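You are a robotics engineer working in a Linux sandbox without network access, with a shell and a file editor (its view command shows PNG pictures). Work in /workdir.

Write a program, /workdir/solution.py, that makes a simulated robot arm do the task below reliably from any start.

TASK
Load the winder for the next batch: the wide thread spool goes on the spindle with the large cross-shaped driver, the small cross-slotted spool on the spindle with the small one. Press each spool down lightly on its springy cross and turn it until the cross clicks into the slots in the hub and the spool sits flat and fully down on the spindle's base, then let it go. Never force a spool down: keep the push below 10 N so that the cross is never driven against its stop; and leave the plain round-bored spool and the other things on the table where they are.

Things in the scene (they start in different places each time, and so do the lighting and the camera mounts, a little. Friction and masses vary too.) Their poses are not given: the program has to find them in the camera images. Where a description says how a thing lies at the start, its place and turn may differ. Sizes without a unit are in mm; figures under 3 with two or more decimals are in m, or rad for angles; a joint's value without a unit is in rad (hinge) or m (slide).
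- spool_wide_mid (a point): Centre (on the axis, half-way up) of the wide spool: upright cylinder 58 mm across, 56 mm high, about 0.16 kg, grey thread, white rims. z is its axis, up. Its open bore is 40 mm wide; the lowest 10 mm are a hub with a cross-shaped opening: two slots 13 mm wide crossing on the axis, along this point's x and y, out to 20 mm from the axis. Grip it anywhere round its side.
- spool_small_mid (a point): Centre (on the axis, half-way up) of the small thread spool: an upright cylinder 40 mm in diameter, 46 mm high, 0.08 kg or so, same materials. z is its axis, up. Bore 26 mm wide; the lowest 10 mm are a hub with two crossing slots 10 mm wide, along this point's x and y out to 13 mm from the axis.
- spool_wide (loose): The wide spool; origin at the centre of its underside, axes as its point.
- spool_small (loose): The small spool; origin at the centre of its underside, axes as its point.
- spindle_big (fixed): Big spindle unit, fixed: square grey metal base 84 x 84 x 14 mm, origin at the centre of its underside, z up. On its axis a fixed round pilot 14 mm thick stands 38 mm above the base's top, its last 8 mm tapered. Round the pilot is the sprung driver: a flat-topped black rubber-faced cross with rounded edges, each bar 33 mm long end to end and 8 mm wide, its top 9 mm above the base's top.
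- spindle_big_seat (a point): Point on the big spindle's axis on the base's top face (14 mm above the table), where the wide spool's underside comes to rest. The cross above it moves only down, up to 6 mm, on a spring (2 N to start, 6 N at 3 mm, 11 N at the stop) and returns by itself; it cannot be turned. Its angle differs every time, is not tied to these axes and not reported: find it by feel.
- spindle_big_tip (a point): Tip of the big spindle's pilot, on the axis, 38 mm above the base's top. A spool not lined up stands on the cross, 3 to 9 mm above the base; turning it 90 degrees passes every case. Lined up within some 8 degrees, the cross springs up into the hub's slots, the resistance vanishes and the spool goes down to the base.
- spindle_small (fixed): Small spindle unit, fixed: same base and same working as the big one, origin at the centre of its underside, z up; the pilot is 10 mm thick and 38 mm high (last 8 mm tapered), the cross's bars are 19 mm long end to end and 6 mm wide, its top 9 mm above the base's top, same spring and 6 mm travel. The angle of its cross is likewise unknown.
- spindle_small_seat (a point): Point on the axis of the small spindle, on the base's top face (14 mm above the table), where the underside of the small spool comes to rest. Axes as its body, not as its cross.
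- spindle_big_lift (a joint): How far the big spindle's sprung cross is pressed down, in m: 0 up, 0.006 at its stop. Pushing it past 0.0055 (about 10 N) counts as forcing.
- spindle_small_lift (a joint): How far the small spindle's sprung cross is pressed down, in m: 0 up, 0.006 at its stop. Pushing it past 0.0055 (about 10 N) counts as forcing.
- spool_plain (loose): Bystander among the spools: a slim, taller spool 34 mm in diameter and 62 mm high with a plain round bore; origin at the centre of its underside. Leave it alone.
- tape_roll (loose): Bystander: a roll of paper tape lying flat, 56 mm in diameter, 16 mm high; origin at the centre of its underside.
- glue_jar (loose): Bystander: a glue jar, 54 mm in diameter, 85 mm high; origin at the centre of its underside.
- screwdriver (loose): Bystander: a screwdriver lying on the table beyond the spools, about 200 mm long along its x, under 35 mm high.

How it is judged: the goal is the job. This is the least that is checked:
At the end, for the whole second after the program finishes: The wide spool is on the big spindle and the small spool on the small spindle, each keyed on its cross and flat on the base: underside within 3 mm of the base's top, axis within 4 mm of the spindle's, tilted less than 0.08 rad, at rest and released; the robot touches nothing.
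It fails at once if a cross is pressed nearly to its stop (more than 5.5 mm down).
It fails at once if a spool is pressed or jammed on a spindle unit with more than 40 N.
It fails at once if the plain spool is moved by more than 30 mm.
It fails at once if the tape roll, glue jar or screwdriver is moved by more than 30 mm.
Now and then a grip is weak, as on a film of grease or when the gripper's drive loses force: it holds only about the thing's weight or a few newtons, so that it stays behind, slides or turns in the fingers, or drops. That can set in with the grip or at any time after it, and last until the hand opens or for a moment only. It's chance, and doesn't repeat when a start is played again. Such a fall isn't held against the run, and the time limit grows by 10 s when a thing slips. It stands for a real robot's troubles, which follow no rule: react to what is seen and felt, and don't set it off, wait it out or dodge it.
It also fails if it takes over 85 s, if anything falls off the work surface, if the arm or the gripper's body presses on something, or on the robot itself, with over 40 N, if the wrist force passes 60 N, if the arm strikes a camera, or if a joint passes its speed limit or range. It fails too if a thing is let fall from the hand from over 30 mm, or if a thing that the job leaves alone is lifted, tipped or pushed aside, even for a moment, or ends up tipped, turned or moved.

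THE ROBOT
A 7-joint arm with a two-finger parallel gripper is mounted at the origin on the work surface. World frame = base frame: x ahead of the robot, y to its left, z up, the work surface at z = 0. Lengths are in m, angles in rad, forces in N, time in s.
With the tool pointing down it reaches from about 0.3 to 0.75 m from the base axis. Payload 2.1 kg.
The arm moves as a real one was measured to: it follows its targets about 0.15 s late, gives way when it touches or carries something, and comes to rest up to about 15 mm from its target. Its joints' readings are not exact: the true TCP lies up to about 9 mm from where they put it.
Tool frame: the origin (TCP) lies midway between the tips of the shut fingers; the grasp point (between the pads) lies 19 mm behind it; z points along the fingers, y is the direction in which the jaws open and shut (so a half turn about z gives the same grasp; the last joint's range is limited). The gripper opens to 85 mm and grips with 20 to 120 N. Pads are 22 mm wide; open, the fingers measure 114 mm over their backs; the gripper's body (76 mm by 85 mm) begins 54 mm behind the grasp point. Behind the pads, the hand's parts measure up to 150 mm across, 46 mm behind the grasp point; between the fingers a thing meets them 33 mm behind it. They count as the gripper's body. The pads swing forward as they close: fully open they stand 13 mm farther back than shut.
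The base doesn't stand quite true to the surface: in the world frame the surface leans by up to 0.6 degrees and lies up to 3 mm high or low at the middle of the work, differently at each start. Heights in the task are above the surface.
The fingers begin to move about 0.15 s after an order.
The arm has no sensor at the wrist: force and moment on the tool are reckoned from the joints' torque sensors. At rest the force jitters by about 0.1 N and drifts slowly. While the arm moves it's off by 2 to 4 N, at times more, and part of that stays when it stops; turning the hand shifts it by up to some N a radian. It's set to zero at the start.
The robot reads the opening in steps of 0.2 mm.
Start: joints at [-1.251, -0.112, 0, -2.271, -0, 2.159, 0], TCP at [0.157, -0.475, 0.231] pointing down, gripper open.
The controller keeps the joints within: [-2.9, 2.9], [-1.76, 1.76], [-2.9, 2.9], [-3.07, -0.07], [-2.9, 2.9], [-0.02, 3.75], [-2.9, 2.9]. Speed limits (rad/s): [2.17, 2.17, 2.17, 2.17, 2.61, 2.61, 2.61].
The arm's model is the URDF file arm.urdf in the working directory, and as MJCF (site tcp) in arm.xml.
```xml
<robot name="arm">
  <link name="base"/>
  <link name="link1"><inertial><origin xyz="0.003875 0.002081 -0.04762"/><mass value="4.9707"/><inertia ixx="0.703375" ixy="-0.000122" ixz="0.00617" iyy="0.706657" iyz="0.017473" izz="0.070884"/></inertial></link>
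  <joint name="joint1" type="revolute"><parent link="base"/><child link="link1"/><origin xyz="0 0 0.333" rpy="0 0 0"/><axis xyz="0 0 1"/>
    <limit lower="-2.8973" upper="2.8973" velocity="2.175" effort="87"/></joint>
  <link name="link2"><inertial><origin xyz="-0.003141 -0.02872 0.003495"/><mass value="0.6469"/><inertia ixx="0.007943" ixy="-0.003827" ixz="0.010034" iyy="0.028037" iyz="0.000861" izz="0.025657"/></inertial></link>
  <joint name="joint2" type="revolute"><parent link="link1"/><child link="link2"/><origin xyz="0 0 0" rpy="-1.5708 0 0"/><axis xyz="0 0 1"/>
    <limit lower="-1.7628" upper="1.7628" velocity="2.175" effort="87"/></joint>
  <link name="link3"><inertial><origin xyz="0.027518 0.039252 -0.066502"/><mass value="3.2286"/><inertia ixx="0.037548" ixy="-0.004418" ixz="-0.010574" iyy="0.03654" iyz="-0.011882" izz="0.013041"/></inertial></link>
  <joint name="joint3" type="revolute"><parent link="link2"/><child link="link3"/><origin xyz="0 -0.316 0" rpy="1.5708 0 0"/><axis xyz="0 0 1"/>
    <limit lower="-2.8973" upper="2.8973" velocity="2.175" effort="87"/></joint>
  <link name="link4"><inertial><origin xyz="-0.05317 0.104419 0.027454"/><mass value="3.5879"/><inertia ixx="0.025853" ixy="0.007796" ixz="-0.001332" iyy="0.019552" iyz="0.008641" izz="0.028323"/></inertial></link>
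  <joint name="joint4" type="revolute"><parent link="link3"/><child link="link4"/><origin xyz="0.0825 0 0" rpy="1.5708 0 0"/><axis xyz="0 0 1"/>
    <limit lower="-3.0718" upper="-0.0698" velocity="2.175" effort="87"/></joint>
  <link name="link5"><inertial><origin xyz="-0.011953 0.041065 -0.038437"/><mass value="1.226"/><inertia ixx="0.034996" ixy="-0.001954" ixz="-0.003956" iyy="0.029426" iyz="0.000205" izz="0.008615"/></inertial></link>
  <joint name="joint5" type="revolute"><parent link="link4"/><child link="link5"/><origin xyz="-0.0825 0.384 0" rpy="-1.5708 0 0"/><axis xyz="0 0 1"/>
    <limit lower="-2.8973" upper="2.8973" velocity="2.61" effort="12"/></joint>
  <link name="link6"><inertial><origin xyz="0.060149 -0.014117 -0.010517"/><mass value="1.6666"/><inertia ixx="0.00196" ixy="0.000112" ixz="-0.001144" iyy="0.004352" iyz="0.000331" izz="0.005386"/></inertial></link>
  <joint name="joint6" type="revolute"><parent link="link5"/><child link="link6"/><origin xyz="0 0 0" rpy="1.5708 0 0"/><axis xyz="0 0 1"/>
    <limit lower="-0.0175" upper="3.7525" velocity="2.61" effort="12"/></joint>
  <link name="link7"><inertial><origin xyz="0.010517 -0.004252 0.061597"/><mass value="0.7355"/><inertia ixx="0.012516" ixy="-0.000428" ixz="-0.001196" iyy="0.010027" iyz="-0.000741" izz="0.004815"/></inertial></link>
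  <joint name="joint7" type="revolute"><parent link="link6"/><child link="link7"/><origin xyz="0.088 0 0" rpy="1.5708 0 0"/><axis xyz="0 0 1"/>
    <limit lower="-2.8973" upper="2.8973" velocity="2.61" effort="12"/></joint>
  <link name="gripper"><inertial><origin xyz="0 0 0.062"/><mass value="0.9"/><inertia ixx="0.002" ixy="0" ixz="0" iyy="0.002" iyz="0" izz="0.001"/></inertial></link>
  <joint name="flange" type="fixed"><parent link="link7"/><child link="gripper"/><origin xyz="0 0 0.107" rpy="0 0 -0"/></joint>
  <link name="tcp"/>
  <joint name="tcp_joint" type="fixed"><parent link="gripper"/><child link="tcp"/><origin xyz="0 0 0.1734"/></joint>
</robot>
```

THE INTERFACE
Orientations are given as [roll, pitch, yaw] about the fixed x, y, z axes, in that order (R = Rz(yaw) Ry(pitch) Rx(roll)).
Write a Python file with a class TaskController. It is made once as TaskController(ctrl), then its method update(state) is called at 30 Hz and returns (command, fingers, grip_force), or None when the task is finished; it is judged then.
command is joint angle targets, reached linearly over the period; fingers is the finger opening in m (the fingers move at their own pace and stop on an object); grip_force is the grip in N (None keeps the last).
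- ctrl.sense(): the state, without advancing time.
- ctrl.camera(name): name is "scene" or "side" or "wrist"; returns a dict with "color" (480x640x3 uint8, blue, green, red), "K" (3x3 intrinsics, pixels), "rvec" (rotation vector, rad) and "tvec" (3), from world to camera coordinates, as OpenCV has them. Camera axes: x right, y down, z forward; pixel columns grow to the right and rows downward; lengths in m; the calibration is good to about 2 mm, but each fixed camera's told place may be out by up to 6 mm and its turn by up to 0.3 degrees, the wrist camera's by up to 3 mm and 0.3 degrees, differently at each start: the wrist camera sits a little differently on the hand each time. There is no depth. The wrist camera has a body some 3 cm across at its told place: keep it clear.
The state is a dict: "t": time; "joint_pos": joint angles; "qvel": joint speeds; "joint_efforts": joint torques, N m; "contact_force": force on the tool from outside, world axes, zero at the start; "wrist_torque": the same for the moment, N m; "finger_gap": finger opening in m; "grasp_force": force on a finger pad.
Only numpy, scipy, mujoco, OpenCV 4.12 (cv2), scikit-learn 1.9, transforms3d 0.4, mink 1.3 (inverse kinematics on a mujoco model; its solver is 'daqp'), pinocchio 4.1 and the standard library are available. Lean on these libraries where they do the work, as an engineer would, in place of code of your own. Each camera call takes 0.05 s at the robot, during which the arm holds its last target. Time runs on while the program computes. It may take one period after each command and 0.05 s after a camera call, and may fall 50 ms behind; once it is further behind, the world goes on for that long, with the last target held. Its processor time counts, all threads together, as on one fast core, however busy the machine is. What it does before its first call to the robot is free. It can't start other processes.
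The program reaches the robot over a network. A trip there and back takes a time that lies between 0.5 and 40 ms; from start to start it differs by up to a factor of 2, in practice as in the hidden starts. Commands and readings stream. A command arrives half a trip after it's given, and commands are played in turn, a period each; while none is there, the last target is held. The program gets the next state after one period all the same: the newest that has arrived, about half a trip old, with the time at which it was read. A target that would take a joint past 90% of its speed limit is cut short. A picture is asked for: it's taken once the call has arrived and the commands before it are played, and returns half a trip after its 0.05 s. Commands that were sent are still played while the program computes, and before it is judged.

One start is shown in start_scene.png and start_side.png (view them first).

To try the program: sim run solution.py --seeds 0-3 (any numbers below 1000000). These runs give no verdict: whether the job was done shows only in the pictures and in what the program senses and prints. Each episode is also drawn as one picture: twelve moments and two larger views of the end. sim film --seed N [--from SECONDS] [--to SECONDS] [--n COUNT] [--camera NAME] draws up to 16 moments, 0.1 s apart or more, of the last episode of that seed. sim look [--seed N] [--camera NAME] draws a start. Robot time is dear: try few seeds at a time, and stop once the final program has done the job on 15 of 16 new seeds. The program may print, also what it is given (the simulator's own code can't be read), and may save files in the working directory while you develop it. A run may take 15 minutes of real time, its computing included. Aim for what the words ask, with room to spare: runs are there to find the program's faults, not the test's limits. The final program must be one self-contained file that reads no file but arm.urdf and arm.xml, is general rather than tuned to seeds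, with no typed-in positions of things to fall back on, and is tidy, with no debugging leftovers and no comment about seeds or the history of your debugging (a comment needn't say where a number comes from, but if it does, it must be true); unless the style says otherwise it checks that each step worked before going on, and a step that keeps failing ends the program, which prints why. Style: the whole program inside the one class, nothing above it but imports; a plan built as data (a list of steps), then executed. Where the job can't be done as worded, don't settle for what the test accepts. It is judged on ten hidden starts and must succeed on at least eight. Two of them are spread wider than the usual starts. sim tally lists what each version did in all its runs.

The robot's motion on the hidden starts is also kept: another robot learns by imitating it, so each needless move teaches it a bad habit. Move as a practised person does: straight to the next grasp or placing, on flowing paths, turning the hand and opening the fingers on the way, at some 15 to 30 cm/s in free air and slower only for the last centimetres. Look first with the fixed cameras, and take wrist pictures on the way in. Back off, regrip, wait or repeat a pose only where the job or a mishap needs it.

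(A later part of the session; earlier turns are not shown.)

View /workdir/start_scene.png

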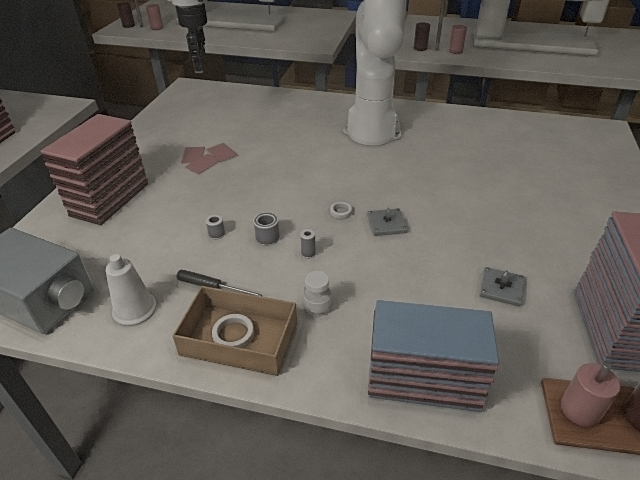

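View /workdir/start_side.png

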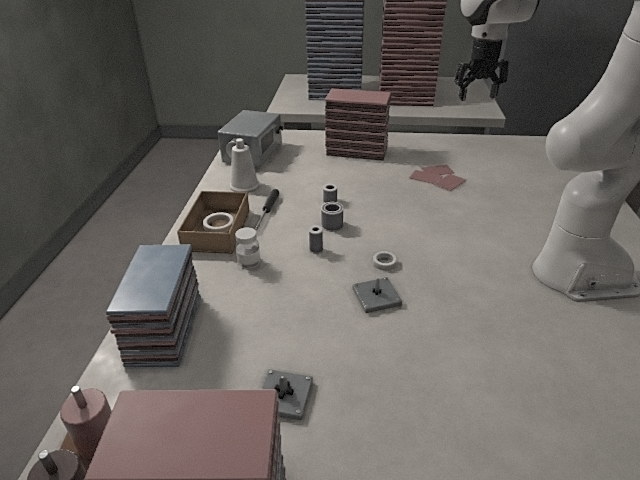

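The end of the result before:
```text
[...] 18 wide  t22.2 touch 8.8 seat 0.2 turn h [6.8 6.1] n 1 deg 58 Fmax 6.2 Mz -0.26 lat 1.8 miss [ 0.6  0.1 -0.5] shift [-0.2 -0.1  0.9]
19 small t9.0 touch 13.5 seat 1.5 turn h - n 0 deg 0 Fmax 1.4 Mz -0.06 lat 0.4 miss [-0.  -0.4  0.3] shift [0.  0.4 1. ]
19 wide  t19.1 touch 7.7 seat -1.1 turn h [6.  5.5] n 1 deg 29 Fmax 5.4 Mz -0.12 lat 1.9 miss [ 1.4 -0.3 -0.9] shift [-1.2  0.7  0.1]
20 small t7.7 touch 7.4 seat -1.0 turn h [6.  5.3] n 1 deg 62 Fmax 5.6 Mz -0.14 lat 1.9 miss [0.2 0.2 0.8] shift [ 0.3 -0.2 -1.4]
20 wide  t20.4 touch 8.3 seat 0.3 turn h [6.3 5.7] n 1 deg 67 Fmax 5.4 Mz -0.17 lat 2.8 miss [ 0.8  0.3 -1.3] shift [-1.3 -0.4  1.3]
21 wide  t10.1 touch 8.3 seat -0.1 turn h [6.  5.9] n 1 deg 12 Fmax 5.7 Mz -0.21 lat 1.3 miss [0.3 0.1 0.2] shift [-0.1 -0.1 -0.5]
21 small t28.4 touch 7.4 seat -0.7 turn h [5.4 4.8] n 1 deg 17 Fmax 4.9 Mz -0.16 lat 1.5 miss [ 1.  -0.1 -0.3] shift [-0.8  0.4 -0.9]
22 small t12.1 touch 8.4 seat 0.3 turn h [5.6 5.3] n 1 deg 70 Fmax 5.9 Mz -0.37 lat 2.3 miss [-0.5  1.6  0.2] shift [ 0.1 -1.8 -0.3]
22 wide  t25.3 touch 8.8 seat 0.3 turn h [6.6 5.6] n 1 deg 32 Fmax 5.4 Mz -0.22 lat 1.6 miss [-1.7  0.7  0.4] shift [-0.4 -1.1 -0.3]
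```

```bash
cd /workdir; python dev/show.py 21 13 30; cp pics/b.png pics/b21.png; python dev/show.py 22 0 14;python dev/show.py 17 16 27; cp pics/a.png pics/a17.png; python dev/show.py 16
```

View /workdir/pics/b21.png

View /workdir/pics/a17.png

View /workdir/pics/a.png

View /workdir/pics/b.png

```text
13.02 pick small | 15.12 carry small | 15.58 put_down small | 16.85 find_again small | 17.04 pick small | 17.61 carry small | 18.04 put_down small | 19.18 find_again small | 19.38 pick small | 19.98 carry small | 22.84 put_down small | 24.54 find_again small | 24.74 pick small | 25.38 carry small | 26.68 thread small | 28.44 key small | 
13.45 sight_spool    [ 660.7 -199.8    1.9] [ 2. 17.  0.] 0.89 [ 26.5  50.2 121.1]
14.25 sight_spool    [ 658.7 -199.3    1.5] [-10.  17.  -0.] 0.76 [-2.  -0.5 67.8]
15.58 sight_spool    [ 656.4 -200.2   23.8] [ -7. -10.   0.] 0.77 [-3.3  0.9  8.7]
17.04 sight_spool    [ 657.3 -199.4    3. ] [-21.   9.  -0.] 0.89 [-1.2  0.3 15.9]
18.04 sight_spool    [ 656.1 -199.8   21.2] [ -8. -17.  -0.] 0.78 [-2.   0.9  9.1]
19.38 sight_spool    [ 655.7 -200.     9.8] [-17. -17.  -0.] 0.78 [-1.8  0.9  9.7]
20.41 sight_spool    [ 655.4 -200.7   20.3] [-11. -12.   0.] 0.75 [-0.3  1.  16.8]
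22.84 sight_spool    [526.6 327.2  90.7] [-17.  18.  -0.] 0.76 [ 1.   0.8 22.9]
24.74 sight_spool    [560.1 304.1   1.2] [-5. -0.  0.] 0.83 [ 1.6  0.8 25.7]
25.81 sight_spool    [561.3 304.4  11.9] [-3. -3.  0.] 0.79 [-0.1  0.2 16.2]
26.27 sight_spool    [541.3 334.3  74.5] [-7.  6. -0.] 0.78 [-0.8  0.5 15.6]
26.31 sight_spindle  [519.2 394.2  12.7] [-4. -1. 13.] 0.90 [-29.9 -56.3  77.4]
26.64 sight_spool    [517.4 387.7  79.3] [-8. -3. -0.] 0.81 [-0.4  0.4 15.9]
26.68 sight_spindle  [519.9 392.8  17. ] [1. 0. 1.] 0.98 [ 1.2 -5.1 78.3]
27.61 sight_spool    [519.  393.   47.2] [-7. -0.  0.] 0.82 [-0.3  0.3 15.9]
27.64 sight_spindle  [519.2 393.   16.9] [-0. -0. -2.] 0.98 [ 0.   0.3 46.2]
0.19 pick small | 4.44 carry small | 6.54 put_down small | 8.21 find_again small | 8.41 pick small | 8.97 carry small | 10.25 thread small | 12.12 key small | 
2.91 sight_spool    [ 662.6 -243.4    0.3] [-14.   2.   0.] 1.00 [ -0.1 -43.7 116.9]
3.58 sight_spool    [ 662.3 -242.8    0.9] [-16.  -0.   0.] 1.00 [-1.6 -0.2 69.2]
4.91 sight_spool    [ 663.7 -241.3   14.8] [-17.  -2.  -0.] 0.84 [-1.5  0.1 17.2]
6.54 sight_spool    [564.   94.2  88.3] [ -8. -19.  -0.] 0.75 [-3.9  0.5 10.6]
8.41 sight_spool    [508.3  67.9  -0.6] [-2. -5. -0.] 0.90 [-1.3  0.1 18. ]
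9.44 sight_spool    [509.1  68.1  14.2] [-5. -1.  0.] 0.86 [-0.2  0.1 16.4]
9.85 sight_spool    [515.8  92.4  73.2] [-8. -0.  0.] 0.87 [-0.2  0.3 16.4]
9.88 sight_spindle  [552.4 152.2  15.8] [ -0.  -0. -39.] 1.00 [  0.8 -69.8  73.9]
10.22 sight_spool    [547.3 145.3  74.8] [-11.   0.  -0.] 0.82 [-0.2  0.3 16.3]
10.25 sight_spindle  [555.  152.6  13.5] [-2.  1.  0.] 1.00 [  3.  -10.1  77.6]
11.25 sight_spool    [554.4 153.7  44.5] [-6. -1. -0.] 0.83 [-0.2  0.1 16.3]
11.28 sight_spindle  [554.4 152.9  13.4] [-1.  1. -1.] 1.00 [ 0.2  0.8 47.4]
16.00 thread wide | 17.16 key wide | 22.06 put_down wide | 22.29 find_again wide | 22.49 pick wide | 24.82 carry wide | 24.86 key wide | 26.73 release wide | 
16.32 sight_spool    [595.8 112.9  49. ] [-5. -2. -0.] 0.85 [-1.3  0.  20.5]
16.36 sight_spindle  [595.8 114.   18.8] [-0. -0. -2.] 1.00 [-1.8 -0.9 50.6]
22.49 sight_spool    [596.2 112.5  26.5] [-12. -14.   0.] 0.92 [-2.9  0.7 18.9]
24.82 sight_spool    [595.2 114.7  25.6] [  2. -14.  -0.] 0.87 [-1.3 -0.5 21.3]
24.86 sight_spindle  [595.6 114.3  18.2] [ 0. -0. -0.] 1.00 [-0.7 -0.4 28.7]
26.73 sight_spool    [595.4 114.5  17.7] [  3. -11.   0.] 0.89 [-1.2 -0.3 21.2]
0.19 pick small | 3.50 carry small | 3.73 put_down small | 4.03 find_again small | 4.13 pick small | 4.80 carry small | 7.49 thread small | 9.26 key small | 14.06 put_down small | 14.29 find_again small | 16.76 pick small | 20.09 carry small | 20.52 put_down small | 21.66 find_again small | 24.09 pick small | 25.48 carry small | 25.92 put_down small | 26.55  None | 
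2.03 sight_spool    [ 374.7 -241.4    4.1] [-7. 10. -0.] 0.97 [  9.9 -38.2 116.7]
2.63 sight_spool    [ 375.4 -240.6    5.3] [-9. -2. -0.] 0.91 [ 1.5 -1.3 68.9]
4.13 sight_spool    [ 375.  -240.9    5.6] [-14.   0.   0.] 0.85 [-0.5  0.4 26.4]
5.23 sight_spool    [ 377.3 -241.7   15.4] [-12.  -4.  -0.] 0.89 [ 1.1  0.3 16.3]
7.09 sight_spool    [423.3 162.9  79. ] [-4. -3. -0.] 0.82 [ 0.8  0.1 16. ]
7.12 sight_spindle  [430.9 233.2  16.8] [ -1.   5. -24.] 1.00 [-12.1 -69.4  78.3]
7.46 sight_spool    [432.  225.1  78.1] [-8. -3. -0.] 0.84 [ 0.9  0.2 15.9]
7.49 sight_spindle  [431.5 233.7  17.4] [-3.  2. -4.] 1.00 [-1.9 -8.  76.6]
8.39 sight_spool    [431.  233.3  48. ] [-6. -4.  0.] 0.84 [ 1.   0.1 16. ]
8.43 sight_spindle  [431.  234.2  17.7] [-2.  1. -0.] 0.98 [ 0.9 -0.7 46.4]
14.49 sight_spool    [426.2 234.8  24.2] [ -3. -14.   0.] 0.28 [ 2.3 -4.4 16.3]
14.49 sight_spool    [420.3 242.7   0. ] [10. -4. -0.] 0.19 [11.1 -8.9 40.5]
14.49 sight_spool    [408.3 258.3  -3.4] [-2. -3.  0.] 0.37 [ 28.4 -18.2  43.9]
14.89 sight_spool    [427.8 232.2  32.1] [-1.  3.  0.] 0.31 [-0.5 -3.2  8.4]
14.89 sight_spool    [420.1 243.3  -1.5] [ 7. -2.  0.] 0.24 [11.6 -9.1 42. ]
14.89 sight_spool    [408.5 258.5  -3.5] [-1. -2. -0.] 0.36 [ 28.4 -18.3  44. ]
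15.29 sight_spool    [427.7 232.3  31.8] [-0.  1.  0.] 0.33 [-0.3 -3.   8.1]
15.29 sight_spool    [421.  242.2   2.4] [20.  0. -0.] 0.20 [10.5 -8.1 37.5]
15.29 sight_spool    [409.  257.5  -2. ] [-3. -3. -0.] 0.32 [ 27.4 -17.6  41.9]
16.76 sight_spool    [421.4 243.   18.3] [-1. -5. -0.] 0.67 [ 10.1 -10.8 158.2]
18.59 sight_spool    [421.2 243.6  16.2] [-10.  -1.  -0.] 0.68 [ -1.   -2.1 108. ]
19.19 sight_spool    [420.8 244.2  16.9] [ -8. -11.   0.] 0.73 [ 0.2 -1.  70.7]
20.52 sight_spool    [421.5 244.4  22.2] [-5. -0. -0.] 0.54 [ 2.1 -2.8 20.7]
21.76 sight_spool    [430.9 238.2  29.7] [13.  1. -0.] 0.31 [5.9 1.8 9.9]
21.76 sight_spool    [428.1 235.5  12. ] [12. -3.  0.] 0.16 [ 3.9  5.2 27.6]
21.76 sight_spool    [449.5 244.6  10.6] [-16.  12.  -0.] 0.36 [22.  -9.3 29. ]
22.16 sight_spool    [430.8 238.3  29.9] [24. -0.  0.] 0.28 [6.2 1.3 9.5]
22.16 sight_spool    [429.2 235.2   9.7] [ 9.  5. -0.] 0.22 [ 5.3  4.7 29.6]
22.16 sight_spool    [451.3 243.7   9.9] [-9. -0.  0.] 0.35 [24.4 -9.4 29.5]
22.56 sight_spool    [431.8 238.4  27.4] [15. -2.  0.] 0.35 [ 8.3 -0.6 10.4]
22.56 sight_spool    [428.  235.   11.3] [ 3. -7.  0.] 0.16 [ 5.6  3.6 26.6]
22.56 sight_spool    [451.3 245.7   8.6] [-9. -0.  0.] 0.34 [ 25.  -13.   29.3]
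24.02 sight_spool    [430.  236.4   7.1] [-4. -2. -0.] 0.30 [  4.8   2.8 169.5]
24.02 sight_spool    [419.9 250.1  13.2] [-0.  1. -0.] 0.18 [ -8.7  -7.6 163.4]
24.02 sight_spool    [445.4 242.9  19.7] [-6. -1.  0.] 0.67 [ 17.8  -7.8 156.9]
24.09 sight_spool    [443.6 243.1  24.4] [-5.  6.  0.] 0.68 [ 16.4  -7.8 152.1]
24.65 sight_spool    [440.7 244.2  27.7] [-8. -2.  0.] 0.64 [-1.4 -1.9 63.9]
25.92 sight_spool    [440.5 246.9  34.1] [0. 9. 0.] 0.43 [-1.3 -4.2 21.3]
```

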